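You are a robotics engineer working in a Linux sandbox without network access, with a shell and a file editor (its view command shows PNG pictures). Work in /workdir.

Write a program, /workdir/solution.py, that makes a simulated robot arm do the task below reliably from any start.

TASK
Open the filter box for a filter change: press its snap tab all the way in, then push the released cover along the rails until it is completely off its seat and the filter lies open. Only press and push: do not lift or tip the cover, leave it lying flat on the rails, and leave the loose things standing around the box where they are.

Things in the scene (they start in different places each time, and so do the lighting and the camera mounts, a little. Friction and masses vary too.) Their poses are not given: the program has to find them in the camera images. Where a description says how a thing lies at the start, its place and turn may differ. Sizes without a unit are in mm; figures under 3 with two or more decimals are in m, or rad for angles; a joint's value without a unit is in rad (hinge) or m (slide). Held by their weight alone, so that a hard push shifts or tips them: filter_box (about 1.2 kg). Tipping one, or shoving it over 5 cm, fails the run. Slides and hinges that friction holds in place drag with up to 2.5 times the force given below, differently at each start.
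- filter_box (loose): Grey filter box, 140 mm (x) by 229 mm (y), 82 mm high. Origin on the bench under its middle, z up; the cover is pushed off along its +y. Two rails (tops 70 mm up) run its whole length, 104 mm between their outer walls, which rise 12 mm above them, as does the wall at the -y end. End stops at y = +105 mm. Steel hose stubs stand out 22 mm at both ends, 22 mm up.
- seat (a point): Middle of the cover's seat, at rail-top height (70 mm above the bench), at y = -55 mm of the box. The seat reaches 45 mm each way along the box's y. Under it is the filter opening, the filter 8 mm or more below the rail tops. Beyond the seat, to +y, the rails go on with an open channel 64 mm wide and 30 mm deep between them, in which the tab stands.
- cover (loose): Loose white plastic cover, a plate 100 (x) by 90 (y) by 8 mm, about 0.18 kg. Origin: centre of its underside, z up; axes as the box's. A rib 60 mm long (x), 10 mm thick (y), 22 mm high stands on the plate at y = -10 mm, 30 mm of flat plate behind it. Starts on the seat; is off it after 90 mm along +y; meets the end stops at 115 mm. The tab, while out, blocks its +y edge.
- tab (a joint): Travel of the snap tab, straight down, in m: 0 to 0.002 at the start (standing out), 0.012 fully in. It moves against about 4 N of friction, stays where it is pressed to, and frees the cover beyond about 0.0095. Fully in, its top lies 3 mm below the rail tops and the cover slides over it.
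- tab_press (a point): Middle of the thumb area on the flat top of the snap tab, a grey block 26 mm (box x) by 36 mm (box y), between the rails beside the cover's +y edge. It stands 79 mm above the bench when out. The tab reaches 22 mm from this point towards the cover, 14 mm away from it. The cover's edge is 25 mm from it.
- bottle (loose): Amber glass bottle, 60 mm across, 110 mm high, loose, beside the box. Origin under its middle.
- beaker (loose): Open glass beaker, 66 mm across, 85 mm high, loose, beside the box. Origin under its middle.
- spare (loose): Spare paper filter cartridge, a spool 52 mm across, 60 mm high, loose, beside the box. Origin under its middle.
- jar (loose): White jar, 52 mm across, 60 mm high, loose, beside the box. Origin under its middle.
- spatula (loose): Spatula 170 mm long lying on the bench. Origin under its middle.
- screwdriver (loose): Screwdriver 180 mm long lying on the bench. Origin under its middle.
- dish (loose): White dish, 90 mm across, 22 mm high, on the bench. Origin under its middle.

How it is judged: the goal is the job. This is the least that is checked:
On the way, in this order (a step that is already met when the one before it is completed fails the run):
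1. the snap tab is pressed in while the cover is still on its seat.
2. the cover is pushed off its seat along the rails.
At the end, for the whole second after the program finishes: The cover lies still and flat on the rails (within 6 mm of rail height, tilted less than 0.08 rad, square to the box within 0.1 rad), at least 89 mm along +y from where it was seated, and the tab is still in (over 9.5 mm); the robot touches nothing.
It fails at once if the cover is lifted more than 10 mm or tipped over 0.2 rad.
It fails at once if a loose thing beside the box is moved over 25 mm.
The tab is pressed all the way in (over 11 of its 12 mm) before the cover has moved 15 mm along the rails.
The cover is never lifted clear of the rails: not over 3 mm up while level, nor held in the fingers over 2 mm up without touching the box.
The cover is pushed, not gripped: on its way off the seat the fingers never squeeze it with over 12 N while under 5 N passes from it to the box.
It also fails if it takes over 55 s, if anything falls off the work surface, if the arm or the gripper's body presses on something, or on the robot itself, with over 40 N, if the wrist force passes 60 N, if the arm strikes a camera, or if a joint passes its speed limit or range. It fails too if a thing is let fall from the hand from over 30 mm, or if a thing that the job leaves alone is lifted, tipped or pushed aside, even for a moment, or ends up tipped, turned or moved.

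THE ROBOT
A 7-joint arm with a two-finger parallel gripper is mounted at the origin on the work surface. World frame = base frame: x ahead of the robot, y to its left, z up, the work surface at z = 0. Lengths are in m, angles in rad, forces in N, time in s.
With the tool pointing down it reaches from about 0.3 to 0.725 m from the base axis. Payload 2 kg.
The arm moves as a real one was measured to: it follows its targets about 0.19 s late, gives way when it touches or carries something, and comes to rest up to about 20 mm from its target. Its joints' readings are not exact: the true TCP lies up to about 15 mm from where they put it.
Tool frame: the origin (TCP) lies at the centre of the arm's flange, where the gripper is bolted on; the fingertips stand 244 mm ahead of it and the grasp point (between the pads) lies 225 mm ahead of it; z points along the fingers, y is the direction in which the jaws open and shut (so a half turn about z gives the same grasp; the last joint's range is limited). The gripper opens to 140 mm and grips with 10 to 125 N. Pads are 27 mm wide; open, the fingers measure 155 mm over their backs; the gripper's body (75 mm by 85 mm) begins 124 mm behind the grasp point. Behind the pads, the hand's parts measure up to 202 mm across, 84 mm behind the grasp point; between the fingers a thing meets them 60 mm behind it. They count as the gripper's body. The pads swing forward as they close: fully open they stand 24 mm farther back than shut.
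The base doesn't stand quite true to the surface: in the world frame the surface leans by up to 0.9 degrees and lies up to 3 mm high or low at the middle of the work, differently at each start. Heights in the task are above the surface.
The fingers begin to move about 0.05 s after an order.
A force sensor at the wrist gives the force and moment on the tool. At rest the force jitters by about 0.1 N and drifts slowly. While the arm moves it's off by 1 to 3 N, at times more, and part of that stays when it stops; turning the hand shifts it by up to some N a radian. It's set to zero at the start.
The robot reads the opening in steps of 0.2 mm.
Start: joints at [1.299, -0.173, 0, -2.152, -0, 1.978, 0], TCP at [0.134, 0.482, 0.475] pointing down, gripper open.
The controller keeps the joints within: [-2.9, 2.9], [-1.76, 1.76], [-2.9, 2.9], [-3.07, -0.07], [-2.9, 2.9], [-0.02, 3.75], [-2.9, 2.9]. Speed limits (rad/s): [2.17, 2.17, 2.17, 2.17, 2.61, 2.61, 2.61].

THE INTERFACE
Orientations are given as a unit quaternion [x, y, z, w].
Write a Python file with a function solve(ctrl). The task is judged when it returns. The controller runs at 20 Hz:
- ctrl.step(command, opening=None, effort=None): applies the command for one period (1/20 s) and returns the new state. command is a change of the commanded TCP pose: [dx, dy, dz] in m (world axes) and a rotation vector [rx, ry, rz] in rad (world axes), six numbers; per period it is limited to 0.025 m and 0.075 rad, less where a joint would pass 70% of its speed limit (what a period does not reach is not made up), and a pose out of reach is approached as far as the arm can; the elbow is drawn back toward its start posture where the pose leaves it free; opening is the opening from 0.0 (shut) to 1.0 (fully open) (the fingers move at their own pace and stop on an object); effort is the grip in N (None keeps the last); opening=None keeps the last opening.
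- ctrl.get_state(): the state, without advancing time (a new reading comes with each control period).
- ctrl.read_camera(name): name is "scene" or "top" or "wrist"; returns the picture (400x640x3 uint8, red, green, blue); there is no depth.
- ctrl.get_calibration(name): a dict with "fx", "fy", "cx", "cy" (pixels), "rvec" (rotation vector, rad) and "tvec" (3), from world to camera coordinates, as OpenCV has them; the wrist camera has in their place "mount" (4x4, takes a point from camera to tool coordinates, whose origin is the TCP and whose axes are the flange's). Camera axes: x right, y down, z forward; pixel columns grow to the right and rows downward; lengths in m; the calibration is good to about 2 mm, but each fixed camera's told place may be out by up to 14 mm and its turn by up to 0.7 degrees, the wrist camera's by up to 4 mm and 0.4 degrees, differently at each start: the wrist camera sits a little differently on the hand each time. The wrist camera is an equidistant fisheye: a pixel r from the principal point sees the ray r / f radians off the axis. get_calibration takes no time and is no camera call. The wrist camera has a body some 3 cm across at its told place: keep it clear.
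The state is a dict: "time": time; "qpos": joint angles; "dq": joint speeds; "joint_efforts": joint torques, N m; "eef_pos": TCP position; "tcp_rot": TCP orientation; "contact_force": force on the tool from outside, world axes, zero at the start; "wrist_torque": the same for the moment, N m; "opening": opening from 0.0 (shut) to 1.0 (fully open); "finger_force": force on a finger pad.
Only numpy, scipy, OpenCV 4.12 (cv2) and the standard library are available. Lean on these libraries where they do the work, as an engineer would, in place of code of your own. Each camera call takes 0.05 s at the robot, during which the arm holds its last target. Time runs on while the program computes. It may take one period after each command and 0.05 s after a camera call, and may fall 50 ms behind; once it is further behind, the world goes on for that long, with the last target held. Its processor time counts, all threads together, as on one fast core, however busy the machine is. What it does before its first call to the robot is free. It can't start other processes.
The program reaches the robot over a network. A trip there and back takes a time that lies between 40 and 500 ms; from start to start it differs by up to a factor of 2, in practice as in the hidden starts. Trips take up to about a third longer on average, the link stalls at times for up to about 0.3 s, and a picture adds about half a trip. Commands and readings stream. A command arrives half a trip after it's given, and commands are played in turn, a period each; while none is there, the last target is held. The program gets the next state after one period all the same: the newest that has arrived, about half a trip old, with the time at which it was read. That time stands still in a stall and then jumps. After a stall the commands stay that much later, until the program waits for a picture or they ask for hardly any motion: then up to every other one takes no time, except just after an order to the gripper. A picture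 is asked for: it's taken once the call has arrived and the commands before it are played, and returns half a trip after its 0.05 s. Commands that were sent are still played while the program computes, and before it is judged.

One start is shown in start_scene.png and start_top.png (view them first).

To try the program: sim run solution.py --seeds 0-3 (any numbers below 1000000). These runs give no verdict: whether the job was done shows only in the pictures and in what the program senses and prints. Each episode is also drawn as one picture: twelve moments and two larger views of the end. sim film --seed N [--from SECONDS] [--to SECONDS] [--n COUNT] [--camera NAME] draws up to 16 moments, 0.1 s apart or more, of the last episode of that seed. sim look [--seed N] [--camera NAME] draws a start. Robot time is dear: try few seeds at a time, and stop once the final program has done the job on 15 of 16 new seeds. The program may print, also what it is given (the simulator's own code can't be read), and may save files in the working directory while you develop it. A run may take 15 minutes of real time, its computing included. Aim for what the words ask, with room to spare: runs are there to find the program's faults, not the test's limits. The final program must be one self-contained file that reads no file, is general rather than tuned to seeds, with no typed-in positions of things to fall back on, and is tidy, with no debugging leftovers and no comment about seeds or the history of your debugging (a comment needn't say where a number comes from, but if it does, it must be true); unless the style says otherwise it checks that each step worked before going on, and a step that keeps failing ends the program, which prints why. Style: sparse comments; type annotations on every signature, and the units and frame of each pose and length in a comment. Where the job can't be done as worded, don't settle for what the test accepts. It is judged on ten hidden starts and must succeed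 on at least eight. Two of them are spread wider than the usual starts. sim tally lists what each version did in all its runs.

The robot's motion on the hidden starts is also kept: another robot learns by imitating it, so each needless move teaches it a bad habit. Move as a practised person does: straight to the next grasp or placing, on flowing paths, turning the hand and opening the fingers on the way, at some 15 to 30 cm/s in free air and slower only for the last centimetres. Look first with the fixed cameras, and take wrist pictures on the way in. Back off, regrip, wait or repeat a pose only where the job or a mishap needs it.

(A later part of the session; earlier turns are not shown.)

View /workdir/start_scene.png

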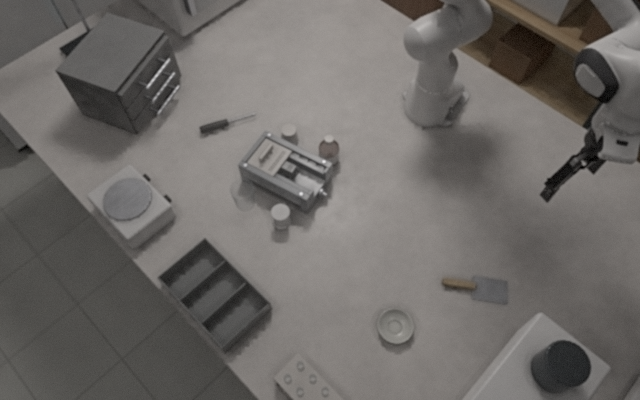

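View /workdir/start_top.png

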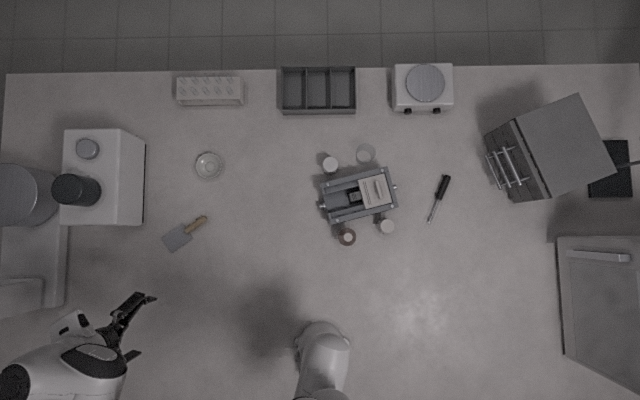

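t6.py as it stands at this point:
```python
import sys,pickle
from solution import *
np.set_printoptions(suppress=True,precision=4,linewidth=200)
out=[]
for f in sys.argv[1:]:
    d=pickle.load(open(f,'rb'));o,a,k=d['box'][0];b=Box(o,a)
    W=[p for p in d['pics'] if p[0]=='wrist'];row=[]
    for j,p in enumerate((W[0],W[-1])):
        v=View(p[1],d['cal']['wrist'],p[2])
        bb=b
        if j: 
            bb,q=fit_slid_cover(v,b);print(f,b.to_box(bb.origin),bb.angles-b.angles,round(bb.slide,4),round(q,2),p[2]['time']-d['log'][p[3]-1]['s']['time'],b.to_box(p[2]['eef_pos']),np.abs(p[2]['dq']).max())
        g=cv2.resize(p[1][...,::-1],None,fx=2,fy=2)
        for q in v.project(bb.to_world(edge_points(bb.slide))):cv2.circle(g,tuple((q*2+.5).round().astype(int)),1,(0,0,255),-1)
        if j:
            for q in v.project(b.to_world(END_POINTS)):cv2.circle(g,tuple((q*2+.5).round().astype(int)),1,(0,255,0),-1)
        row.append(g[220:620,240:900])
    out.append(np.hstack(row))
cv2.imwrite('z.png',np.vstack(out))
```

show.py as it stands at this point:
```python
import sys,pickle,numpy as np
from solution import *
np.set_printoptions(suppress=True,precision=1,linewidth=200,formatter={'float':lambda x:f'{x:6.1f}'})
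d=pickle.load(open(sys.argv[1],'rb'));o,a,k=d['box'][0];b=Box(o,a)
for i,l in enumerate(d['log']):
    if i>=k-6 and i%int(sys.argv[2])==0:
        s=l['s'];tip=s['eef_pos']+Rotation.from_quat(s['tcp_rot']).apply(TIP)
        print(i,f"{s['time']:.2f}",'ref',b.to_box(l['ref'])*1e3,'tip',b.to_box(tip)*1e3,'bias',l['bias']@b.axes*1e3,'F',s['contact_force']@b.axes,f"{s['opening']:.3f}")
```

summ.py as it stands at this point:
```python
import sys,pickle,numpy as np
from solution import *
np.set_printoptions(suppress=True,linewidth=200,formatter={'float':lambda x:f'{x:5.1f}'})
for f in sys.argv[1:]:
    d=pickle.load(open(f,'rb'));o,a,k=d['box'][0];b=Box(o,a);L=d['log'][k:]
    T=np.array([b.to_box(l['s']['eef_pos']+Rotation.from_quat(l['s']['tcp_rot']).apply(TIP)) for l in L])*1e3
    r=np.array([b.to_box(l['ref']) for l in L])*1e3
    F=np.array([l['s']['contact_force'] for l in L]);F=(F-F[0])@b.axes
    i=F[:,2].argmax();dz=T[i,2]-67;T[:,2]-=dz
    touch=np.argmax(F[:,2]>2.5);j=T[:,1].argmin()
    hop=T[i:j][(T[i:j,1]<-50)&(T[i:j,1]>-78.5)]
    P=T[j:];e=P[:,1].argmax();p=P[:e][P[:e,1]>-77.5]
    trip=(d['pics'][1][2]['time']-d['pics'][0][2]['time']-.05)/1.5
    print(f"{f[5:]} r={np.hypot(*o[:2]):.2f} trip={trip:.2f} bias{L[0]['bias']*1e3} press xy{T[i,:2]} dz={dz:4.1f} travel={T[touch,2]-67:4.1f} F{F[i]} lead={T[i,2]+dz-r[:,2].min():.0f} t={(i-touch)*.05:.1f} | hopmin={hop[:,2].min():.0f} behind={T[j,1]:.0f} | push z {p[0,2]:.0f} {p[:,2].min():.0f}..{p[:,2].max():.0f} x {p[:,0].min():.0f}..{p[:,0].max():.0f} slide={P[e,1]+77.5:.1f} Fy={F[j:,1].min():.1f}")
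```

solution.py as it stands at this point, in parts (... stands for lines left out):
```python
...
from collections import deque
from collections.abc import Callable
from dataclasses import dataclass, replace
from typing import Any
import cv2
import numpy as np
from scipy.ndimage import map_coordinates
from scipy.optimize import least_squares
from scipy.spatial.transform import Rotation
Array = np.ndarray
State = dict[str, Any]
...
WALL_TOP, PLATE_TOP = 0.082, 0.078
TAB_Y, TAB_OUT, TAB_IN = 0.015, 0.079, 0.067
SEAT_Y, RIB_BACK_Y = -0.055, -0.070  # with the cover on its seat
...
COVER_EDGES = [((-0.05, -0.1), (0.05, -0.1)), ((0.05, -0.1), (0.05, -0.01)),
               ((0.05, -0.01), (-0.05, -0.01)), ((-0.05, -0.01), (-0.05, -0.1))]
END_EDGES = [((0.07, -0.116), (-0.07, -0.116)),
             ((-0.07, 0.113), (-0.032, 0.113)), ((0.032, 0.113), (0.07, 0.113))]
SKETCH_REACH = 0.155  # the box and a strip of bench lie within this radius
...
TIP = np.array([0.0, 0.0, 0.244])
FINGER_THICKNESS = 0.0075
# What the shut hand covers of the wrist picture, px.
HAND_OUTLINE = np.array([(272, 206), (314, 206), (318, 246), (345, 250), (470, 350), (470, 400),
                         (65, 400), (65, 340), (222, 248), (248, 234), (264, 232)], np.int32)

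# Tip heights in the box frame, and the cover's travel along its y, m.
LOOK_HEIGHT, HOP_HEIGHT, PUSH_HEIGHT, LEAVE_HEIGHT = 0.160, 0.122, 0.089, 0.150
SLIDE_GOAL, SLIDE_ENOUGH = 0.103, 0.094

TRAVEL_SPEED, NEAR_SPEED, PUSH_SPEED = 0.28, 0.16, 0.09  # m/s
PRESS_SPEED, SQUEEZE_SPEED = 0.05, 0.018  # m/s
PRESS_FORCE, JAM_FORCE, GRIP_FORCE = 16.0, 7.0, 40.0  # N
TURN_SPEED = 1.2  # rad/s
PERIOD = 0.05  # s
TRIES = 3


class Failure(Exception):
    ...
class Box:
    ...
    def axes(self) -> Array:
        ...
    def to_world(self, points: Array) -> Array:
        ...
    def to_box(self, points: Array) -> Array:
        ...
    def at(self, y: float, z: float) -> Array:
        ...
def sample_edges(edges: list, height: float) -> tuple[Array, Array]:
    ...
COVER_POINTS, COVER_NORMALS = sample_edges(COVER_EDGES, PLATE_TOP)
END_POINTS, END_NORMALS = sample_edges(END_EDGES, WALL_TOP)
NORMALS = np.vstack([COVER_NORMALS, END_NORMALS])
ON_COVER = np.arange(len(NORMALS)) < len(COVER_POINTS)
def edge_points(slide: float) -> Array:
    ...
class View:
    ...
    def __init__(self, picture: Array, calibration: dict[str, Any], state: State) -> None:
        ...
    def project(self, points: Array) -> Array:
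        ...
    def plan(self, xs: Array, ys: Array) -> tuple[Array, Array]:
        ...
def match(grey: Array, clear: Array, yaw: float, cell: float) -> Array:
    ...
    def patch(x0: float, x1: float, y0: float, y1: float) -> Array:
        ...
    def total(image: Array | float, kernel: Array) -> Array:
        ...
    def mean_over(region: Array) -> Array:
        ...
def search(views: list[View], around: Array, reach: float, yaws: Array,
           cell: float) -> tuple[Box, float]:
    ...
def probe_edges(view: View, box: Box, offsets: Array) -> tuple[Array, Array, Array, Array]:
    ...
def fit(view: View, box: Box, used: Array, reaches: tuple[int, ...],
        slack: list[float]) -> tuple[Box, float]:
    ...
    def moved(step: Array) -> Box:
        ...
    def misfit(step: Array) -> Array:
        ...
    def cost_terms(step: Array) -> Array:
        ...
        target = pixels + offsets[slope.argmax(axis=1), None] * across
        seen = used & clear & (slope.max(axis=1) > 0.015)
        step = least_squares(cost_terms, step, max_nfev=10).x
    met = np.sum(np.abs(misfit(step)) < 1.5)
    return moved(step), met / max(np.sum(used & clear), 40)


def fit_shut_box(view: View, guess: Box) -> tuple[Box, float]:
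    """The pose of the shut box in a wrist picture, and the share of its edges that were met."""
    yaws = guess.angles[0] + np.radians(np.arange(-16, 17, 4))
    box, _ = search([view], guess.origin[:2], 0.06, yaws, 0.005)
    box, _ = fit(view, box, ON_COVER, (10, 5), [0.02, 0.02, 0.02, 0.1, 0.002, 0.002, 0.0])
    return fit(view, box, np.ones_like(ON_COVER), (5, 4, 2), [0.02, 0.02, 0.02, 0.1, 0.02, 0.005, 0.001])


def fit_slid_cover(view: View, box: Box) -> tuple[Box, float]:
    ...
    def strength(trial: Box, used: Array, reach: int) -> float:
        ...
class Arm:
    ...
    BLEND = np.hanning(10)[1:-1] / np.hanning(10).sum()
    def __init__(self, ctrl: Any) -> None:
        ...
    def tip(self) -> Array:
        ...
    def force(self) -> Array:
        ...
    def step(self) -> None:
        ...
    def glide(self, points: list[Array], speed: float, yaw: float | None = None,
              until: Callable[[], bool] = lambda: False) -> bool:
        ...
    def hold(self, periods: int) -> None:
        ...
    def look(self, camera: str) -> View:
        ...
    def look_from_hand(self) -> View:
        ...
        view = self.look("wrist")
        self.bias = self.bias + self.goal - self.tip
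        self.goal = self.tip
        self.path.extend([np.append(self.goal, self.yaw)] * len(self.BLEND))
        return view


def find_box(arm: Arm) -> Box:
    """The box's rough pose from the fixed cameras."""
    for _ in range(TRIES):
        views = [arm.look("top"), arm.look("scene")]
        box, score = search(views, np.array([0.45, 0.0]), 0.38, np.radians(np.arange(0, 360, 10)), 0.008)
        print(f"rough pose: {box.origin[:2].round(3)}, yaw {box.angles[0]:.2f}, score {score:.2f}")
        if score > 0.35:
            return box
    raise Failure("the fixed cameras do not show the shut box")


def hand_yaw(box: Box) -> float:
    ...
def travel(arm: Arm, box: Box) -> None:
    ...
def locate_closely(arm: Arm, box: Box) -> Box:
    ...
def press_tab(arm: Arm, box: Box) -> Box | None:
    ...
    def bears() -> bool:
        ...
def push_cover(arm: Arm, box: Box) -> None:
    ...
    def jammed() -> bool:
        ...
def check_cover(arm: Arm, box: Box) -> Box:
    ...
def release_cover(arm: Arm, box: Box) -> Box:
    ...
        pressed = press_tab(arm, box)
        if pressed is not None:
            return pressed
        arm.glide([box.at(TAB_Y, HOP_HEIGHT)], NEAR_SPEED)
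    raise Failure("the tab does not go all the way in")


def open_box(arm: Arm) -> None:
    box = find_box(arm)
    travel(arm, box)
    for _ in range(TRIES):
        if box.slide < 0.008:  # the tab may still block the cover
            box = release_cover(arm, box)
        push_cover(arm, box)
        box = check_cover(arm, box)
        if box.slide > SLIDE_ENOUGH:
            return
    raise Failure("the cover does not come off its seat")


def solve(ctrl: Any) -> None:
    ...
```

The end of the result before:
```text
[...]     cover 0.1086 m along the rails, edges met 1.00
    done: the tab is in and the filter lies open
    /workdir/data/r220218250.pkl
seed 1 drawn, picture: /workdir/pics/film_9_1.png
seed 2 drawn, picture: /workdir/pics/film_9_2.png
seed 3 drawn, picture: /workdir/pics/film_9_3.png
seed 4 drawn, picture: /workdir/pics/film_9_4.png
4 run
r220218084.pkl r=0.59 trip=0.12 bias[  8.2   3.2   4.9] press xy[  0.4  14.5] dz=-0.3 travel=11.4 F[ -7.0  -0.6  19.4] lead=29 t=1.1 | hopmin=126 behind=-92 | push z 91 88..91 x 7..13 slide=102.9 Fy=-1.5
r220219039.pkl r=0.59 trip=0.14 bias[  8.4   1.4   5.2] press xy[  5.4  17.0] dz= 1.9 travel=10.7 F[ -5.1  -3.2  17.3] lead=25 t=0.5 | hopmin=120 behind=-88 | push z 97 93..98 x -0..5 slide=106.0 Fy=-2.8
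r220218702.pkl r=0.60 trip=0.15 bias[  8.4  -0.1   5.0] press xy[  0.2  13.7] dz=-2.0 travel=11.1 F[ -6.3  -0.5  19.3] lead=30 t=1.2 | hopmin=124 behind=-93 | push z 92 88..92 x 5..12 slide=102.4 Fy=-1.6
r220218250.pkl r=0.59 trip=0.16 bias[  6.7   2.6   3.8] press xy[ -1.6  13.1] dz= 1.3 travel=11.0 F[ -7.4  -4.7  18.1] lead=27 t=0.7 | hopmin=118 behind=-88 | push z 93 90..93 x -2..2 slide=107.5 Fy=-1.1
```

```bash
cd /workdir; python3 t6.py data/r220219039.pkl data/r220218702.pkl data/r220218250.pkl; python3 show.py data/r220219039.pkl 2
```

View /workdir/z.png

```text
data/r220219039.pkl [-0.0013 -0.0024 -0.0001] [0.0055 0.     0.    ] 0.1084 0.67 0.27500000000000036 [0.0076 0.0068 0.3964] 0.0088094143988945
data/r220218702.pkl [-0.0015 -0.0014 -0.001 ] [0.0014 0.     0.    ] 0.1024 0.72 0.3583999999999996 [ 0.01   -0.0011  0.3922] 0.012169360293190547
data/r220218250.pkl [-0.0014 -0.0026 -0.0023] [0.0005 0.     0.    ] 0.1087 1.0 0.2917000000000005 [0.0051 0.0087 0.3945] 0.011292446541859675
62 3.84 ref [   6.9   21.9  155.3] tip [ -14.7   20.1  177.1] bias [   0.0    0.0    0.0] F [  -0.5   -1.2    1.1] 0.000
64 3.94 ref [   6.9   21.9  155.3] tip [  -7.6   16.9  164.8] bias [   0.0    0.0    0.0] F [   0.2   -0.3   -0.2] 0.000
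66 4.04 ref [   6.9   21.9  155.3] tip [  -3.5   15.5  154.8] bias [   0.0    0.0    0.0] F [   0.7   -0.8   -1.1] 0.000
68 4.52 ref [  -0.1   17.2  148.8] tip [   1.6   17.7  151.4] bias [   7.0    4.7    5.3] F [  -0.5   -0.5    0.4] 0.000
70 4.62 ref [  -0.1   16.9  142.4] tip [   1.7   17.7  151.5] bias [   7.0    4.7    5.3] F [  -0.4   -0.4    0.4] 0.000
72 4.72 ref [  -0.0   16.3  129.4] tip [   1.6   18.0  151.4] bias [   7.0    4.7    5.3] F [  -0.2   -0.5    0.5] 0.000
74 4.82 ref [  -0.0   15.6  113.8] tip [   1.3   18.7  151.0] bias [   7.0    4.7    5.3] F [  -0.4   -0.2    0.4] 0.000
76 4.91 ref [  -0.0   15.2  100.3] tip [   1.8   19.5  149.5] bias [   7.0    4.7    5.3] F [  -0.7   -0.8    0.9] 0.000
78 5.02 ref [  -0.0   15.0   90.1] tip [   3.8   20.0  142.1] bias [   7.0    4.7    5.3] F [  -1.0   -0.4    0.8] 0.000
80 5.12 ref [  -0.0   15.0   82.7] tip [   4.9   19.1  128.6] bias [   7.0    4.7    5.3] F [  -0.6   -1.2    0.1] 0.000
82 5.22 ref [   0.0   15.0   77.0] tip [   5.0   17.5  112.6] bias [   7.0    4.7    5.3] F [  -0.6   -1.1   -0.9] 0.000
84 5.32 ref [   0.0   15.0   72.1] tip [   4.8   16.3   98.5] bias [   7.0    4.7    5.3] F [  -0.5   -0.5   -1.2] 0.000
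86 5.42 ref [  -0.0   15.0   67.2] tip [   4.8   15.9   88.3] bias [   7.0    4.7    5.3] F [  -1.4   -0.5   -0.3] 0.000
88 5.52 ref [   0.0   15.0   62.4] tip [   4.9   16.1   81.8] bias [   7.0    4.7    5.3] F [  -1.2   -1.0   -0.0] 0.000
90 5.62 ref [   0.0   15.0   57.5] tip [   5.0   16.5   78.6] bias [   7.0    4.7    5.3] F [  -1.7   -2.0    4.5] -0.000
92 5.72 ref [   0.0   15.0   52.9] tip [   5.0   16.4   78.0] bias [   7.0    4.7    5.3] F [  -2.0   -1.9    5.4] -0.000
94 5.82 ref [   0.0   15.0   49.2] tip [   5.0   16.5   76.6] bias [   7.0    4.7    5.3] F [  -1.9   -1.8    5.4] -0.000
96 5.92 ref [   0.0   15.0   46.8] tip [   5.0   16.6   74.0] bias [   7.0    4.7    5.3] F [  -2.1   -2.0    5.7] -0.000
98 6.02 ref [   0.0   15.0   45.0] tip [   5.0   16.7   70.3] bias [   7.0    4.7    5.3] F [  -1.9   -1.7    5.4] -0.000
100 6.12 ref [   0.0   15.0   43.4] tip [   5.3   16.9   68.9] bias [   7.0    4.7    5.3] F [  -5.5   -3.1   14.1] 0.000
102 6.22 ref [   0.0   15.0   45.4] tip [   5.2   16.9   68.9] bias [   7.0    4.7    5.3] F [  -5.2   -3.6   15.2] 0.000
104 6.32 ref [   0.0   15.0   54.8] tip [   5.2   16.9   68.9] bias [   7.0    4.7    5.3] F [  -5.1   -3.9   15.9] 0.000
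106 6.42 ref [   0.0   14.9   70.1] tip [   5.2   16.9   68.9] bias [   7.0    4.7    5.3] F [  -4.9   -3.9   15.3] 0.000
108 6.52 ref [   0.0   12.6   85.9] tip [   5.3   16.9   69.0] bias [   7.0    4.7    5.3] F [  -5.0   -4.2   11.5] 0.000
110 6.62 ref [   0.0    5.9   99.8] tip [   5.4   16.9   69.3] bias [   7.0    4.7    5.3] F [  -4.4   -3.6    4.6] 0.000
112 6.72 ref [   0.0   -4.6  111.6] tip [   6.0   18.1   70.4] bias [   7.0    4.7    5.3] F [  -0.4   -0.4   -1.6] -0.000
114 6.82 ref [   0.0  -17.3  120.0] tip [   8.6   19.8   76.1] bias [   7.0    4.7    5.3] F [  -0.1    0.6   -0.8] -0.000
116 6.92 ref [   0.0  -32.3  123.4] tip [  10.6   17.2   87.2] bias [   7.0    4.7    5.3] F [  -0.7    0.1   -0.1] -0.000
118 7.02 ref [   0.0  -48.5  123.9] tip [  12.2    9.3  100.9] bias [   7.0    4.7    5.3] F [  -0.2    0.1    0.2] -0.000
120 7.12 ref [   0.0  -64.9  123.9] tip [  13.5   -2.8  113.5] bias [   7.0    4.7    5.3] F [  -0.3    0.4    0.9] -0.000
122 7.22 ref [   0.0  -80.1  123.2] tip [  15.5  -17.5  122.2] bias [   7.0    4.7    5.3] F [  -0.8   -0.2    0.8] -0.000
124 7.32 ref [   0.0  -90.1  119.5] tip [  17.7  -33.5  126.0] bias [   7.0    4.7    5.3] F [  -1.4   -1.1    0.5] -0.000
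126 7.41 ref [   0.0  -93.4  112.0] tip [  18.6  -48.9  125.7] bias [   7.0    4.7    5.3] F [  -0.4   -1.1    0.4] -0.000
128 7.52 ref [   0.0  -93.5  102.8] tip [  17.8  -66.5  123.4] bias [   7.0    4.7    5.3] F [  -0.0   -0.9   -0.1] -0.000
130 7.62 ref [   0.0  -91.6   95.2] tip [  15.7  -79.1  120.0] bias [   7.0    4.7    5.3] F [   0.1   -2.1    0.7] -0.000
132 7.71 ref [   0.0  -86.1   91.5] tip [  12.1  -85.8  115.7] bias [   7.0    4.7    5.3] F [  -0.5   -1.8   -0.2] 0.000
134 7.82 ref [   0.0  -77.6   90.9] tip [   8.5  -88.0  109.6] bias [   7.0    4.7    5.3] F [  -1.0   -1.3    0.3] -0.000
136 7.92 ref [   0.0  -68.4   90.9] tip [   6.0  -86.3  103.7] bias [   7.0    4.7    5.3] F [  -0.8   -1.7   -0.1] -0.000
138 8.02 ref [   0.0  -59.3   90.9] tip [   4.3  -81.6   98.9] bias [   7.0    4.7    5.3] F [  -0.6   -1.4   -0.1] 0.000
140 8.12 ref [   0.0  -50.1   90.9] tip [   5.0  -76.8   98.7] bias [   7.0    4.7    5.3] F [  -0.6   -2.9    3.1] -0.000
142 8.22 ref [   0.0  -40.9   90.9] tip [   4.7  -69.5   98.8] bias [   7.0    4.7    5.3] F [  -0.6   -2.9    3.0] -0.000
144 8.32 ref [   0.0  -31.8   90.9] tip [   4.0  -60.9   99.0] bias [   7.0    4.7    5.3] F [  -0.2   -2.6    3.1] -0.000
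146 8.42 ref [   0.0  -22.6   90.9] tip [   3.2  -52.0   99.4] bias [   7.0    4.7    5.3] F [   0.7   -2.6    2.0] -0.000
148 8.52 ref [   0.0  -13.5   90.9] tip [   1.9  -42.7   99.3] bias [   7.0    4.7    5.3] F [  -0.1   -2.5    1.1] -0.000
150 8.62 ref [   0.0   -4.3   90.9] tip [   0.5  -33.0   98.3] bias [   7.0    4.7    5.3] F [  -0.2   -2.4    0.2] -0.000
152 8.72 ref [   0.0    4.9   90.9] tip [  -0.3  -23.4   97.3] bias [   7.0    4.7    5.3] F [  -0.1   -1.9    0.1] -0.000
154 8.82 ref [   0.0   13.9   90.9] tip [  -0.4  -14.1   96.7] bias [   7.0    4.7    5.3] F [   0.0   -2.2    0.8] -0.000
156 8.92 ref [   0.0   21.2   90.9] tip [  -0.2   -4.9   96.4] bias [   7.0    4.7    5.3] F [  -0.5   -1.9    0.4] -0.000
158 9.01 ref [   0.0   24.8   90.9] tip [  -0.1    3.6   96.3] bias [   7.0    4.7    5.3] F [  -1.3   -2.0    1.0] -0.000
160 9.12 ref [   0.0   25.5   90.9] tip [   0.2   13.2   96.1] bias [   7.0    4.7    5.3] F [  -0.6   -1.5    1.2] -0.000
162 9.22 ref [   0.0   24.5   91.4] tip [   0.6   21.0   95.9] bias [   7.0    4.7    5.3] F [  -0.4   -1.2    0.0] -0.000
164 9.31 ref [   0.0   20.0   95.0] tip [   1.0   26.0   95.6] bias [   7.0    4.7    5.3] F [  -0.6   -1.0    0.6] -0.000
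166 9.42 ref [   0.0   13.4  104.0] tip [   1.4   28.4   95.2] bias [   7.0    4.7    5.3] F [  -1.2   -1.3    0.7] -0.000
168 9.52 ref [   0.0    8.9  117.5] tip [   1.5   28.5   95.0] bias [   7.0    4.7    5.3] F [  -1.2   -1.5    0.2] -0.000
170 9.62 ref [   0.0    6.4  132.5] tip [   2.3   28.3   95.6] bias [   7.0    4.7    5.3] F [  -1.3   -0.7   -0.4] -0.000
172 9.72 ref [   0.0    4.5  144.8] tip [   5.4   26.8   98.6] bias [   7.0    4.7    5.3] F [  -0.2   -0.3   -0.6] -0.000
174 9.82 ref [   0.0    3.6  150.8] tip [   8.2   23.2  106.2] bias [   7.0    4.7    5.3] F [  -0.7   -1.2   -1.9] -0.000
176 9.91 ref [   0.0    3.5  151.9] tip [  10.0   19.8  117.9] bias [   7.0    4.7    5.3] F [  -0.1   -1.5   -0.9] -0.000
178 10.01 ref [   0.0    3.5  151.9] tip [  11.2   17.4  133.0] bias [   7.0    4.7    5.3] F [  -1.1   -0.8    1.0] -0.000
180 10.12 ref [   0.0    3.5  151.9] tip [  11.5   16.2  146.2] bias [   7.0    4.7    5.3] F [  -0.1   -1.2    0.4] -0.000
```

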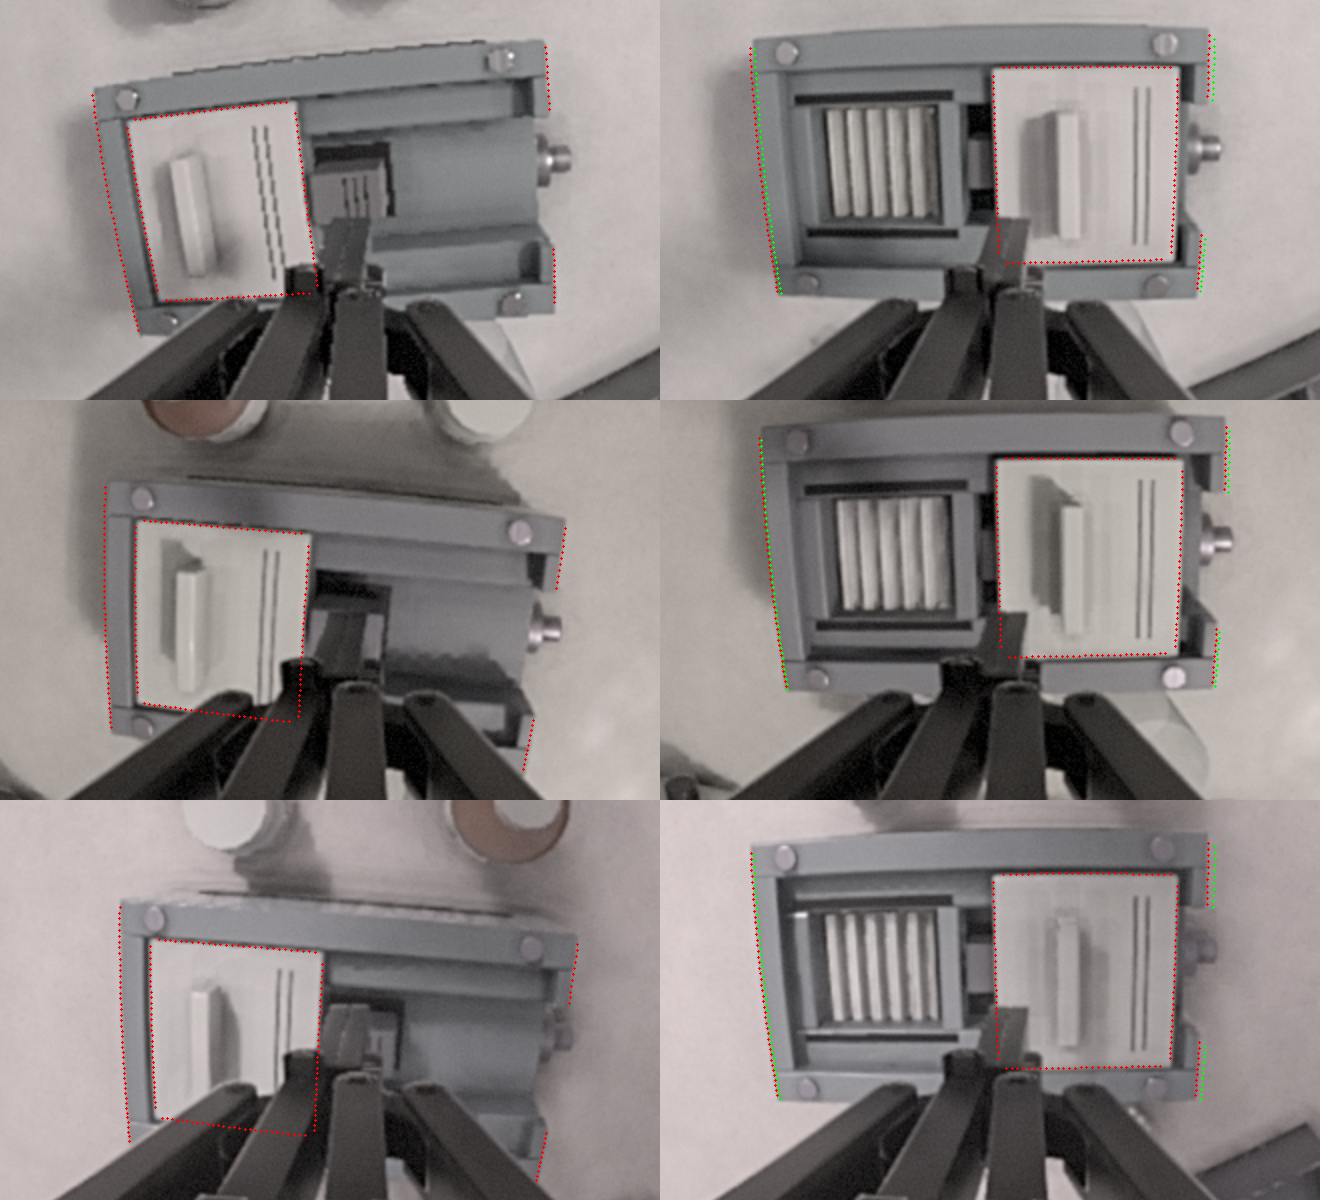

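```bash
cd /workdir; python3 - <<'E'
s=open('solution.py').read()
def rep(a,b):
    global s
    assert s.count(a)==1,a
    s=s.replace(a,b)
a=s.index('def fit_shut_box');b=s.index('class Arm')
s=s[:a]+'''def edge_strength(view: View, box: Box, used: Array) -> float:
    """How clearly the picture shows those of the used edges that lie across the rails, 0 to 1."""
    _, _, slope, clear = probe_edges(view, box, np.arange(-2.0, 2.1))
    rise = np.clip(slope.max(axis=1) / 0.05, 0, 1)
    sides = [used & clear & (NORMALS[:, 1] == sign) for sign in (1, -1)]
    return float(np.mean([rise[side].sum() / max(side.sum(), 1) for side in sides]))


def fit_shut_box(view: View, guess: Box) -> Box | None:
    """The pose of the shut box in a wrist picture, if it shows there."""
    yaws = guess.angles[0] + np.radians(np.arange(-12, 13, 4))
    box, _ = search([view], guess.origin[:2], 0.06, yaws, 0.005)
    box, cover_met = fit(view, box, ON_COVER, (10, 5), [0.02, 0.02, 0.02, 0.1, 0.002, 0.002, 0])
    box, all_met = fit(view, box, np.ones_like(ON_COVER), (5, 4, 2),
                       [0.02, 0.02, 0.02, 0.1, 0.02, 0.005, 0.001])
    return box if cover_met > 0.75 and all_met > 0.6 else None


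def fit_slid_cover(view: View, box: Box) -> Box | None:
    """The box with its cover's present travel, if the wrist picture shows the cover on it."""
    slid = [replace(box, slide=slide) for slide in np.arange(0.0, 0.12, 0.002)]
    cover = max(slid, key=lambda trial: edge_strength(view, trial, ON_COVER))
    cover, cover_met = fit(view, cover, ON_COVER, (7, 3), [0.005, 0.005, 0.005, 0.05, 0, 0, 0])

    def ends_score(y: float) -> float:
        """For the box shifted by y (box frame, m); of two alike, the smaller shift wins."""
        return edge_strength(view, replace(box, origin=box.at(y, 0.0)), ~ON_COVER) - 10 * abs(y)

    ends = replace(box, origin=box.at(max(np.arange(-0.01, 0.04, 0.002), key=ends_score), 0.0))
    ends, ends_met = fit(view, ends, ~ON_COVER, (4, 2), [0.002, 0.002, 0.002, 0.02, 0, 0, 0])
    slide = ends.to_box(cover.at(SEAT_Y + cover.slide, PLATE_TOP))[1] - SEAT_Y
    seen = Box(np.append(ends.origin[:2], box.origin[2]), ends.angles, slide)
    return seen if cover_met > 0.75 and ends_met > 0.25 else None


'''+s[b:]
a=s.index('def find_box')
s=s[:a]+'''def hand_yaw(box: Box, near: float) -> float:
    """Of the tool's two yaws with the jaws along the rails, the one closer to near (world, rad)."""
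    return float(near + (box.angles[0] - near + np.pi / 2) % np.pi - np.pi / 2)


def find_box(arm: Arm) -> Box:
    """The box's rough pose from the fixed cameras, searched for wherever the arm reaches."""
    for _ in range(TRIES):
        views = [arm.look("top"), arm.look("scene")]
        box, score = search(views, np.array([0.42, 0.0]), 0.38, np.radians(np.arange(0, 360, 10)), 0.008)
        if score > 0.35:
            yaws = box.angles[0] + np.radians(np.arange(-8, 9, 2))
            return search(views[:1], box.origin[:2], 0.016, yaws, 0.004)[0]
    raise Failure("the fixed cameras do not show the shut box")


def travel(arm: Arm, box: Box) -> None:
    """Carry the tip from the start to above the tab, shutting and turning the hand on the way."""
    above = box.at(TAB_Y, LOOK_HEIGHT + 0.04)
    above += 0.025 * (arm.goal - above) / np.linalg.norm(arm.goal - above)
    middle = (arm.goal + above) / 2
    middle[:2] *= max(1.0, 0.4 / np.linalg.norm(middle[:2]))  # keep clear of the base
    bearing = np.arctan2(box.origin[1], box.origin[0])
    arm.glide([middle, above], TRAVEL_SPEED, hand_yaw(box, bearing))


def locate_closely(arm: Arm, box: Box) -> Box:
    """The shut box's pose as the wrist camera sees it from over the tab."""
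    for attempt in range(TRIES):
        arm.glide([box.at(TAB_Y, LOOK_HEIGHT + 0.03 * attempt)], NEAR_SPEED)
        seen = fit_shut_box(arm.look_from_hand(), box)
        if seen is not None:
            return seen
        print("the wrist picture does not fit the shut box")
    raise Failure("the wrist camera does not show the shut box where it was expected")


def press_tab(arm: Arm, box: Box) -> Box | None:
    """Press the tab to its stop and lift off it. Returns the box with its height corrected
    by the touch, or None if the tip did not bear on the stop."""
    def tab_is_in() -> bool:
        x, y, z = box.to_box(arm.tip)  # box frame, m
        on_stop = abs(x) < 0.015 and abs(y - TAB_Y) < 0.014 and abs(z - TAB_IN) < 0.007
        return on_stop and arm.force[2] > PRESS_FORCE

    def enough() -> bool:
        return tab_is_in() or arm.force[2] > GIVE_UP_FORCE

    arm.glide([box.at(TAB_Y, TAB_OUT + 0.022)], NEAR_SPEED, hand_yaw(box, arm.yaw))
    arm.glide([box.at(TAB_Y, TAB_OUT + 0.004)], PUSH_SPEED, until=enough)
    # The arm gives way, so the goal runs below the stop to build up the force.
    arm.glide([box.at(TAB_Y, TAB_IN - 0.018)], PRESS_SPEED, until=enough)
    arm.glide([box.at(TAB_Y, TAB_IN - 0.06)], SQUEEZE_SPEED, until=enough)
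    pressed, height = tab_is_in(), box.to_box(arm.tip)[2]
    print(f"pressed with {arm.force[2]:.1f} N, the tip {1000 * height:.1f} mm above the bench")
    arm.glide([box.at(TAB_Y, TAB_OUT + 0.012)], NEAR_SPEED)
    return replace(box, origin=box.origin + [0.0, 0.0, height - TAB_IN]) if pressed else None


def release_cover(arm: Arm, box: Box) -> Box:
    """Locate the box and press its tab in; returns the box's pose."""
    for _ in range(TRIES):
        box = locate_closely(arm, box)
        pressed = press_tab(arm, box)
        if pressed is not None:
            return pressed
        print("the tip did not reach the tab's stop")
    raise Failure("the tab does not go all the way in")


def push_cover(arm: Arm, box: Box) -> None:
    """Hop over the rib, push the cover off its seat and lift away from it."""
    def jammed() -> bool:
        return -arm.force @ box.axes[:, 1] > JAM_FORCE

    # The tip's y in the box frame, m.
    on_rib = RIB_BACK_Y - FINGER_THICKNESS
    behind, end = on_rib + box.slide - 0.016, on_rib + SLIDE_GOAL
    risen = max(box.to_box(arm.goal)[1] - 0.03, behind)

    arm.glide([box.at(risen, HOP_HEIGHT), box.at(behind, HOP_HEIGHT),
               box.at(behind, PUSH_HEIGHT)], NEAR_SPEED)
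    arm.hold(len(arm.BLEND) - 1)  # the lagging arm must be down before it meets the rib
    if arm.glide([box.at(end, PUSH_HEIGHT)], PUSH_SPEED, until=jammed):
        print("the cover jams")
        end = box.to_box(arm.tip)[1]
        arm.glide([box.at(end, PUSH_HEIGHT)], TRAVEL_SPEED)
    else:
        arm.hold(len(arm.BLEND) - 1)
    arm.glide([box.at(end - 0.014, PUSH_HEIGHT + 0.008), box.at(end - 0.022, LEAVE_HEIGHT)], NEAR_SPEED)


def check_cover(arm: Arm, box: Box) -> Box:
    """The box with its cover's travel as the wrist camera sees it."""
    for attempt in range(TRIES):
        if attempt:
            arm.glide([arm.goal + [0.0, 0.0, 0.03]], NEAR_SPEED)
        seen = fit_slid_cover(arm.look_from_hand(), box)
        if seen is not None:
            print(f"the cover lies {1000 * seen.slide:.1f} mm along the rails")
            return seen
        print("the wrist picture does not fit the cover on the rails")
    raise Failure("the wrist camera does not show the cover lying on the rails")


'''+s[s.index('def open_box'):]
rep("PRESS_FORCE, JAM_FORCE, GRIP_FORCE = 16.0, 7.0, 40.0  # N","PRESS_FORCE = 16.0  # N, well over the tab's greatest friction of 10 N\nGIVE_UP_FORCE, JAM_FORCE, GRIP_FORCE = 24.0, 7.0, 40.0  # N")
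rep("0.160, 0.122, 0.089, 0.150","0.160, 0.122, 0.088, 0.150")
rep("0.103, 0.094","0.102, 0.093")
open('solution.py','w').write(s)
E
cat > t7.py <<'E'
import sys,pickle,glob
import solution as S
from solution import *
np.set_printoptions(suppress=True,precision=4,linewidth=200)
f0=S.fit;M=[]
def f1(*a):
    r=f0(*a);M.append(round(float(r[1]),2));return r
S.fit=f1
for f in sys.argv[1:]:
    d=pickle.load(open(f,'rb'));o,a,k=d['box'][0];b=Box(o,a);M.clear()
    V=[View(p[1],d['cal'][p[0]],p[2]) for p in d['pics']]
    g,sc=search(V[:2],np.array([.42,0]),.38,np.radians(np.arange(0,360,10)),.008)
    g=search(V[:1],g.origin[:2],.016,g.angles[0]+np.radians(np.arange(-8,9,2)),.004)[0]
    b1=fit_shut_box(V[2],g);b2=fit_slid_cover(V[-1],b1)
    print(f,round(sc,2),(b1.origin-g.origin)*1e3,round(np.degrees(b1.angles[0]-g.angles[0]),1),np.degrees(b1.angles[1:]).round(1),(b1.to_box(b2.origin)*1e3).round(1),round(b2.slide*1e3,1),M)
E
python3 t7.py data/r*.pkl
cat solution.py wrap.txt > dev.py; sim run dev.py --seeds 5-8 | tee out.txt; python3 summ.py $(grep -o 'data/r.*pkl' out.txt);python3 t7.py $(grep -o 'data/r.*pkl' out.txt)
```

```text
data/r220098181.pkl 0.64 [  7.6766 -10.4037  10.0749] -6.7 [-1.2 -0.2] [-0.  -4.4 -0.1] 105.5 [1.0, 0.99, 1.0, 0.99]
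data/r220218084.pkl 0.71 [ 28.0594 -25.6682   7.1235] -3.4 [-1.5 -0.1] [-0.  -1.5 -0. ] 100.5 [1.0, 1.0, 1.0, 0.97]
data/r220218250.pkl 0.67 [ 26.8854 -15.423    8.8932] -5.1 [-0.7 -0.1] [ 0.  -2.7 -0. ] 108.7 [1.0, 1.0, 1.0, 1.0]
data/r220218702.pkl 0.67 [9.0579 0.8009 9.2319] -2.5 [-1.5 -0.1] [ 0.  -1.4 -0. ] 102.4 [1.0, 0.8, 1.0, 0.7]
data/r220219039.pkl 0.7 [ -2.8632 -10.5872   5.1106] -0.7 [-1.  -0.1] [ 0.  -2.4 -0. ] 108.3 [1.0, 0.9, 1.0, 0.7]
seed 5: ran (11.56 s, 0.45 s of it while the program computed)
  peaks (forces smoothed over 0.04 s; joint_speed as a share of its limit): {'wrist_N': 20.84, 'joint_speed': 0.21}
  printed:
    pressed with 17.0 N, the tip 69.0 mm above the bench
    the cover lies 103.3 mm along the rails
    done: the tab is in and the filter lies open
    /workdir/data/r220304500.pkl
seed 6: ran (11.24 s, 0.46 s of it while the program computed)
  peaks (forces smoothed over 0.04 s; joint_speed as a share of its limit): {'wrist_N': 14.29, 'joint_speed': 0.23}
  printed:
    pressed with 22.3 N, the tip 65.3 mm above the bench
    the cover lies 97.0 mm along the rails
    done: the tab is in and the filter lies open
    /workdir/data/r220304501.pkl
seed 7: ran (10.97 s, 0.46 s of it while the program computed)
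  peaks (forces smoothed over 0.04 s; joint_speed as a share of its limit): {'wrist_N': 14.75, 'joint_speed': 0.21}
  printed:
    pressed with 20.4 N, the tip 67.7 mm above the bench
    the cover lies 99.3 mm along the rails
    done: the tab is in and the filter lies open
    /workdir/data/r220304164.pkl
seed 8: ran (11.95 s, 0.46 s of it while the program computed)
  peaks (forces smoothed over 0.04 s; joint_speed as a share of its limit): {'wrist_N': 20.1, 'joint_speed': 0.19}
  printed:
    pressed with 16.5 N, the tip 66.0 mm above the bench
    the cover lies 105.3 mm along the rails
    done: the tab is in and the filter lies open
    /workdir/data/r220305462.pkl
seed 5 drawn, picture: /workdir/pics/film_13_5.png
seed 6 drawn, picture: /workdir/pics/film_13_6.png
seed 7 drawn, picture: /workdir/pics/film_13_7.png
seed 8 drawn, picture: /workdir/pics/film_13_8.png
4 run
r220304500.pkl r=0.52 trip=0.09 bias[  7.8   3.3   4.8] press xy[  5.1  17.0] dz= 2.0 travel=11.7 F[ -5.4  -3.5  19.9] lead=30 t=1.1 | hopmin=119 behind=-87 | push z 93 92..93 x 1..3 slide=101.9 Fy=-1.4
r220304501.pkl r=0.46 trip=0.10 bias[  6.0   2.5   3.5] press xy[  3.7  16.3] dz=-1.7 travel= 9.8 F[ -5.3  -1.6  22.5] lead=24 t=0.5 | hopmin=118 behind=-88 | push z 92 91..93 x -1..2 slide=96.7 Fy=-0.8
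r220304164.pkl r=0.49 trip=0.10 bias[  5.8   4.7   4.1] press xy[  3.5  17.7] dz= 0.7 travel=10.3 F[ -4.9  -4.2  20.5] lead=24 t=0.5 | hopmin=116 behind=-86 | push z 92 90..93 x -3..3 slide=99.5 Fy=-1.3
r220305462.pkl r=0.58 trip=0.14 bias[  6.7   5.3   5.0] press xy[  4.5  15.1] dz=-1.1 travel= 9.9 F[ -5.9  -2.3  19.3] lead=31 t=1.2 | hopmin=121 behind=-91 | push z 91 91..92 x 2..7 slide=105.6 Fy=-1.4
data/r220304500.pkl 0.67 [ 8.3875 -4.0963  5.0412] -1.6 [-0.5 -0.1] [ 0.  -1.2 -0. ] 103.3 [1.0, 0.99, 1.0, 0.96]
data/r220304501.pkl 0.69 [11.612   0.7151 11.0914] -0.4 [-0.9 -0.1] [ 0.  -0.4 -0. ] 97.0 [1.0, 1.0, 1.0, 1.0]
data/r220304164.pkl 0.66 [13.5999 -2.6515  9.0497] -2.8 [-0.4 -0.2] [-0.  -0.7 -0. ] 99.3 [1.0, 1.0, 1.0, 1.0]
data/r220305462.pkl 0.67 [8.0181 1.6312 8.1328] 1.2 [-0.8 -0.2] [ 0.  -1.5 -0. ] 105.3 [1.0, 1.0, 1.0, 1.0]
```

```bash
cd /workdir; python3 show.py data/r220304501.pkl 1 | sed -n 20,100p | cut -c1-75,100-; python3 show.py data/r220304164.pkl 1 | sed -n 24,52p| cut -c1-75,100-
```

```text
66 4.31 ref [   0.0   15.0   82.7] tip [  -3.8   14.3  124.9] bias [   5.5    -1.3    0.7] 0.000
67 4.36 ref [   0.0   15.0   79.7] tip [  -1.8   15.1  117.7] bias [   5.5    -0.9    0.6] 0.000
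68 4.41 ref [   0.0   15.0   77.0] tip [  -0.3   15.7  110.5] bias [   5.5    -1.3   -0.2] 0.000
69 4.46 ref [   0.0   15.0   74.5] tip [   0.9   16.0  103.6] bias [   5.5    -1.3   -0.9] 0.000
70 4.51 ref [   0.0   15.0   72.1] tip [   1.7   16.1   97.3] bias [   5.5    -2.1   -0.2] 0.000
71 4.56 ref [   0.0   15.0   69.6] tip [   2.2   16.1   91.9] bias [   5.5    -1.7   -0.4] 0.000
72 4.61 ref [   0.0   15.0   67.2] tip [   2.6   16.0   87.3] bias [   5.5    -1.9   -0.2] 0.000
73 4.66 ref [   0.0   15.0   64.8] tip [   2.8   15.9   83.6] bias [   5.5    -2.0   -0.2] 0.000
74 4.71 ref [   0.0   15.0   62.4] tip [   3.1   15.9   80.7] bias [   5.5    -1.8   -0.1] 0.000
75 4.76 ref [   0.0   15.0   59.9] tip [   3.2   15.8   78.3] bias [   5.5    -1.9    0.2] 0.000
76 4.81 ref [   0.0   15.0   57.5] tip [   3.4   15.8   76.2] bias [   5.5    -1.7    0.0] 0.000
77 4.86 ref [   0.0   15.0   55.1] tip [   3.5   15.9   75.1] bias [   5.5    -2.5    6.0] 0.000
78 4.91 ref [   0.0   15.0   52.9] tip [   3.5   15.9   75.0] bias [   5.5    -2.3    6.3] 0.000
79 4.96 ref [   0.0   15.0   50.9] tip [   3.5   15.9   74.9] bias [   5.5    -2.5    6.9] 0.000
80 5.01 ref [   0.0   15.0   49.2] tip [   3.5   15.9   74.6] bias [   5.5    -2.5    7.1] 0.000
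81 5.06 ref [   0.0   15.0   47.9] tip [   3.5   15.9   73.9] bias [   5.5    -2.6    7.6] 0.000
82 5.11 ref [   0.0   15.0   46.8] tip [   3.4   15.9   72.9] bias [   5.5    -2.9    7.1] 0.000
83 5.16 ref [   0.0   15.0   45.9] tip [   3.4   16.0   71.6] bias [   5.5    -2.7    7.3] 0.000
84 5.21 ref [   0.0   15.0   45.0] tip [   3.4   16.0   70.0] bias [   5.5    -2.8    7.5] 0.000
85 5.26 ref [   0.0   15.0   44.1] tip [   3.4   16.1   68.3] bias [   5.5    -2.7    7.3] 0.000
86 5.31 ref [   0.0   15.0   43.2] tip [   3.4   16.1   66.6] bias [   5.5    -2.5    7.3] 0.000
87 5.36 ref [   0.0   15.0   42.3] tip [   3.7   16.3   65.3] bias [   5.5    -3.6   22.5] 0.000
88 5.41 ref [   0.0   15.0   41.7] tip [   3.8   16.4   65.4] bias [   5.5    -2.9   12.4] 0.000
89 5.46 ref [   0.0   15.0   41.9] tip [   3.8   16.4   65.4] bias [   5.5    -3.0   12.1] 0.000
90 5.51 ref [   0.0   15.0   43.7] tip [   3.8   16.4   65.4] bias [   5.5    -3.1   12.1] 0.000
91 5.56 ref [   0.0   15.0   47.6] tip [   3.8   16.3   65.4] bias [   5.5    -3.4   13.1] 0.000
92 5.61 ref [   0.0   15.0   53.5] tip [   3.8   16.3   65.4] bias [   5.5    -3.2   13.6] 0.000
93 5.66 ref [   0.0   15.0   61.0] tip [   3.8   16.3   65.4] bias [   5.5    -3.4   13.3] 0.000
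94 5.71 ref [  -0.0   14.8   69.3] tip [   3.8   16.3   65.4] bias [   5.5    -3.1   12.6] 0.000
95 5.76 ref [  -0.0   14.2   77.6] tip [   3.9   16.3   65.4] bias [   5.5    -2.9   12.1] 0.000
96 5.81 ref [  -0.0   12.5   85.4] tip [   3.9   16.3   65.4] bias [   5.5    -3.3   11.2] 0.000
97 5.86 ref [  -0.0    9.6   92.6] tip [   3.9   16.3   65.6] bias [   5.5    -2.9    6.7] 0.000
98 5.91 ref [  -0.0    5.4   99.1] tip [   4.0   16.4   65.7] bias [   5.5    -2.6    2.6] -0.000
99 5.96 ref [  -0.0    0.2  105.0] tip [   4.4   16.5   66.1] bias [   5.5    -1.6   -0.5] -0.000
100 6.01 ref [  -0.0   -5.7  110.2] tip [   5.5   16.8   67.6] bias [   5.55   -1.4   -1.3] -0.000
101 6.06 ref [  -0.0  -12.2  114.4] tip [   6.3   16.8   70.6] bias [   5.57   -1.1   -1.1] -0.000
102 6.11 ref [  -0.0  -19.1  117.4] tip [   7.1   16.2   75.0] bias [   5.50   -1.1   -0.7] -0.000
103 6.16 ref [  -0.0  -26.5  119.2] tip [   7.9   14.7   80.8] bias [   5.59   -0.7   -0.9] -0.000
104 6.21 ref [  -0.0  -34.4  120.0] tip [   8.8   12.1   87.3] bias [   5.56   -0.7    0.6] -0.000
105 6.26 ref [  -0.0  -42.5  120.3] tip [   9.6    8.4   94.1] bias [   5.58   -0.4    0.7] -0.000
106 6.30 ref [  -0.0  -50.6  120.3] tip [  10.1    4.6   99.6] bias [   5.51   -0.9    0.3] -0.000
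107 6.36 ref [  -0.0  -58.8  120.3] tip [  10.6   -1.8  106.4] bias [   5.59   -0.6    0.7] -0.000
108 6.41 ref [  -0.0  -66.9  120.2] tip [  11.0   -8.0  111.3] bias [   5.55   -0.7    0.5] -0.000
109 6.46 ref [  -0.0  -74.7  119.9] tip [  11.5  -14.9  115.2] bias [   5.58   -1.5    0.4] -0.000
110 6.51 ref [  -0.0  -81.7  118.7] tip [  12.2  -22.3  118.0] bias [   5.54   -0.6    0.3] -0.000
111 6.56 ref [  -0.0  -87.2  116.1] tip [  13.1  -30.3  119.9] bias [   5.57   -1.7    0.5] -0.000
112 6.61 ref [  -0.0  -91.0  111.7] tip [  14.0  -38.7  120.8] bias [   5.51   -2.0    0.3] -0.000
113 6.66 ref [  -0.0  -93.1  105.9] tip [  14.6  -47.3  120.9] bias [   5.55   -1.4    0.3] -0.000
114 6.71 ref [  -0.0  -94.0   99.5] tip [  15.0  -55.7  120.5] bias [   5.50   -1.4    0.4] -0.000
115 6.76 ref [  -0.0  -94.1   93.9] tip [  14.8  -63.8  119.5] bias [   5.54   -1.9   -0.2] 0.000
116 6.81 ref [  -0.0  -94.1   89.8] tip [  14.0  -71.1  118.0] bias [   5.50   -2.1    1.2] -0.000
117 6.86 ref [  -0.0  -94.1   87.5] tip [  12.2  -77.3  116.0] bias [   5.57   -2.6    0.8] 0.000
118 6.91 ref [  -0.0  -94.1   86.5] tip [   9.8  -82.0  113.3] bias [   5.50   -3.3    0.2] -0.000
119 6.96 ref [  -0.0  -94.1   86.3] tip [   7.7  -85.2  110.2] bias [   5.50   -2.6    1.1] -0.000
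120 7.01 ref [  -0.0  -94.0   86.3] tip [   6.0  -87.0  106.4] bias [   5.52   -2.3    0.8] -0.000
121 7.06 ref [  -0.0  -93.5   86.3] tip [   4.6  -87.7  102.4] bias [   5.54   -2.0    0.6] -0.000
122 7.11 ref [  -0.0  -92.2   86.3] tip [   3.3  -88.0   98.4] bias [   5.52   -1.8    0.1] -0.000
123 7.16 ref [  -0.0  -89.9   86.3] tip [   2.3  -88.0   95.0] bias [   5.59   -1.9   -0.3] -0.000
124 7.21 ref [  -0.0  -86.6   86.3] tip [   1.7  -88.0   92.5] bias [   5.58   -2.1   -0.5] -0.000
125 7.26 ref [  -0.0  -82.6   86.3] tip [   1.5  -87.9   90.9] bias [   5.58   -1.8   -0.4] -0.000
126 7.31 ref [  -0.0  -78.2   86.3] tip [   1.5  -87.7   90.1] bias [   5.51   -1.7    0.1] -0.000
127 7.36 ref [  -0.0  -73.6   86.3] tip [   1.7  -87.2   89.8] bias [   5.59   -2.0    0.5] -0.000
128 7.41 ref [  -0.0  -69.0   86.3] tip [   1.8  -86.3   89.9] bias [   5.51   -2.3    0.5] -0.000
129 7.46 ref [  -0.0  -64.5   86.3] tip [   1.9  -84.9   90.0] bias [   5.59   -2.5   -0.0] -0.000
130 7.51 ref [  -0.0  -59.9   86.3] tip [   1.9  -82.7   90.2] bias [   5.59   -2.6   -0.1] -0.000
131 7.56 ref [  -0.0  -55.3   86.3] tip [   1.8  -79.9   90.3] bias [   5.51   -2.8   -0.4] -0.000
132 7.61 ref [  -0.0  -50.8   86.3] tip [   1.7  -76.7   90.5] bias [   5.57   -2.6   -0.0] -0.000
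133 7.66 ref [  -0.0  -46.2   86.3] tip [   1.5  -73.2   90.6] bias [   5.52   -2.0    0.3] -0.000
134 7.71 ref [  -0.0  -41.6   86.3] tip [   1.3  -69.5   90.6] bias [   5.50   -1.7    0.5] -0.000
135 7.76 ref [  -0.0  -37.1   86.3] tip [   1.1  -65.6   90.7] bias [   5.55   -2.6    0.2] -0.000
136 7.81 ref [  -0.0  -32.5   86.3] tip [   0.9  -61.5   90.8] bias [   5.50   -2.1    0.5] -0.000
137 7.86 ref [  -0.0  -28.0   86.3] tip [   0.7  -57.4   90.8] bias [   5.51   -2.0    0.5] -0.000
138 7.91 ref [  -0.0  -23.4   86.3] tip [   0.5  -53.3   90.8] bias [   5.51   -2.6    0.6] -0.000
139 7.96 ref [  -0.0  -18.8   86.3] tip [   0.2  -49.3   90.7] bias [   5.52   -2.5    0.7] -0.000
140 8.01 ref [  -0.0  -14.3   86.3] tip [  -0.1  -45.3   90.5] bias [   5.53   -2.6    0.3] -0.000
141 8.06 ref [  -0.0   -9.7   86.3] tip [  -0.5  -41.4   90.3] bias [   5.50   -2.5    0.0] -0.000
142 8.11 ref [  -0.0   -5.1   86.3] tip [  -0.8  -37.5   90.2] bias [   5.50   -2.7    0.8] -0.000
143 8.16 ref [  -0.0   -0.6   86.3] tip [  -0.9  -33.6   90.1] bias [   5.57   -2.5    0.8] -0.000
144 8.21 ref [  -0.0    4.0   86.3] tip [  -1.1  -29.5   90.1] bias [   5.51   -2.6    0.7] -0.000
145 8.26 ref [  -0.0    8.6   86.3] tip [  -1.1  -25.2   90.2] bias [   5.56   -2.3   -0.2] -0.000
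146 8.31 ref [  -0.0   13.0   86.3] tip [  -1.0  -20.9   90.2] bias [   5.52   -2.8    0.2] -0.000
66 4.31 ref [   0.0   15.0   72.1] tip [   0.7   15.6   94.8] bias [   4.2    -1.3   -0.2] 0.000
67 4.36 ref [  -0.0   15.0   69.6] tip [   1.4   15.9   89.8] bias [   4.2    -1.0   -0.5] 0.000
68 4.41 ref [   0.0   15.0   67.2] tip [   2.0   16.1   85.7] bias [   4.2    -1.4   -0.5] 0.000
69 4.46 ref [   0.0   15.0   64.8] tip [   2.5   16.4   82.5] bias [   4.2    -0.7   -0.5] 0.000
70 4.51 ref [  -0.0   15.0   62.4] tip [   2.9   16.7   79.9] bias [   4.2    -1.0   -0.4] 0.000
71 4.56 ref [  -0.0   15.0   59.9] tip [   3.2   17.0   78.0] bias [   4.2    -2.1    5.5] -0.000
72 4.61 ref [   0.0   15.0   57.5] tip [   3.2   17.0   77.3] bias [   4.2    -2.1    5.4] -0.000
73 4.66 ref [   0.0   15.0   55.1] tip [   3.2   17.0   77.2] bias [   4.2    -2.5    5.8] -0.000
74 4.71 ref [   0.0   15.0   52.9] tip [   3.2   17.0   77.0] bias [   4.2    -2.5    6.6] -0.000
75 4.76 ref [   0.0   15.0   50.9] tip [   3.1   17.0   76.5] bias [   4.2    -2.7    6.4] -0.000
76 4.81 ref [  -0.0   15.0   49.2] tip [   3.1   17.1   75.6] bias [   4.2    -2.3    7.0] -0.000
77 4.86 ref [  -0.0   15.0   47.9] tip [   3.1   17.1   74.4] bias [   4.2    -2.4    6.6] -0.000
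78 4.91 ref [  -0.0   15.0   46.8] tip [   3.1   17.2   72.8] bias [   4.2    -2.7    6.6] -0.000
79 4.96 ref [  -0.0   15.0   45.9] tip [   3.1   17.2   71.0] bias [   4.2    -2.6    6.9] -0.000
80 5.01 ref [  -0.0   15.0   45.0] tip [   3.1   17.3   69.0] bias [   4.2    -2.4    6.8] -0.000
81 5.06 ref [  -0.0   15.0   44.1] tip [   3.5   17.7   67.7] bias [   4.2    -5.3   20.5] 0.000
82 5.11 ref [   0.0   15.0   43.4] tip [   3.6   17.7   67.8] bias [   4.2    -3.6   13.3] -0.000
83 5.16 ref [   0.0   15.0   43.6] tip [   3.6   17.7   67.8] bias [   4.2    -3.7   12.9] -0.000
84 5.21 ref [  -0.0   15.0   45.4] tip [   3.6   17.7   67.8] bias [   4.2    -3.7   13.0] -0.000
85 5.26 ref [   0.0   15.0   49.1] tip [   3.6   17.7   67.8] bias [   4.2    -3.8   13.5] -0.000
86 5.31 ref [   0.0   15.0   54.8] tip [   3.6   17.7   67.8] bias [   4.2    -3.8   13.6] -0.000
87 5.36 ref [  -0.0   15.0   62.0] tip [   3.6   17.7   67.8] bias [   4.2    -3.9   13.8] -0.000
88 5.41 ref [   0.0   14.9   70.1] tip [   3.6   17.7   67.8] bias [   4.2    -3.9   14.0] -0.000
89 5.46 ref [   0.0   14.2   78.1] tip [   3.6   17.7   67.8] bias [   4.2    -3.9   13.4] -0.000
90 5.51 ref [   0.0   12.7   85.7] tip [   3.7   17.8   67.9] bias [   4.2    -3.7   10.3] -0.000
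91 5.56 ref [   0.0   10.0   92.7] tip [   3.7   17.8   68.1] bias [   4.2    -3.7    5.9] -0.000
92 5.61 ref [   0.0    6.1   99.2] tip [   3.8   17.9   68.3] bias [   4.2    -3.0    1.7] -0.000
93 5.66 ref [   0.0    1.4  105.1] tip [   4.2   18.1   68.8] bias [   4.2    -1.6   -0.8] -0.000
94 5.71 ref [   0.0   -4.1  110.5] tip [   5.1   18.8   70.5] bias [   4.2    -1.2   -1.0] -0.000
```

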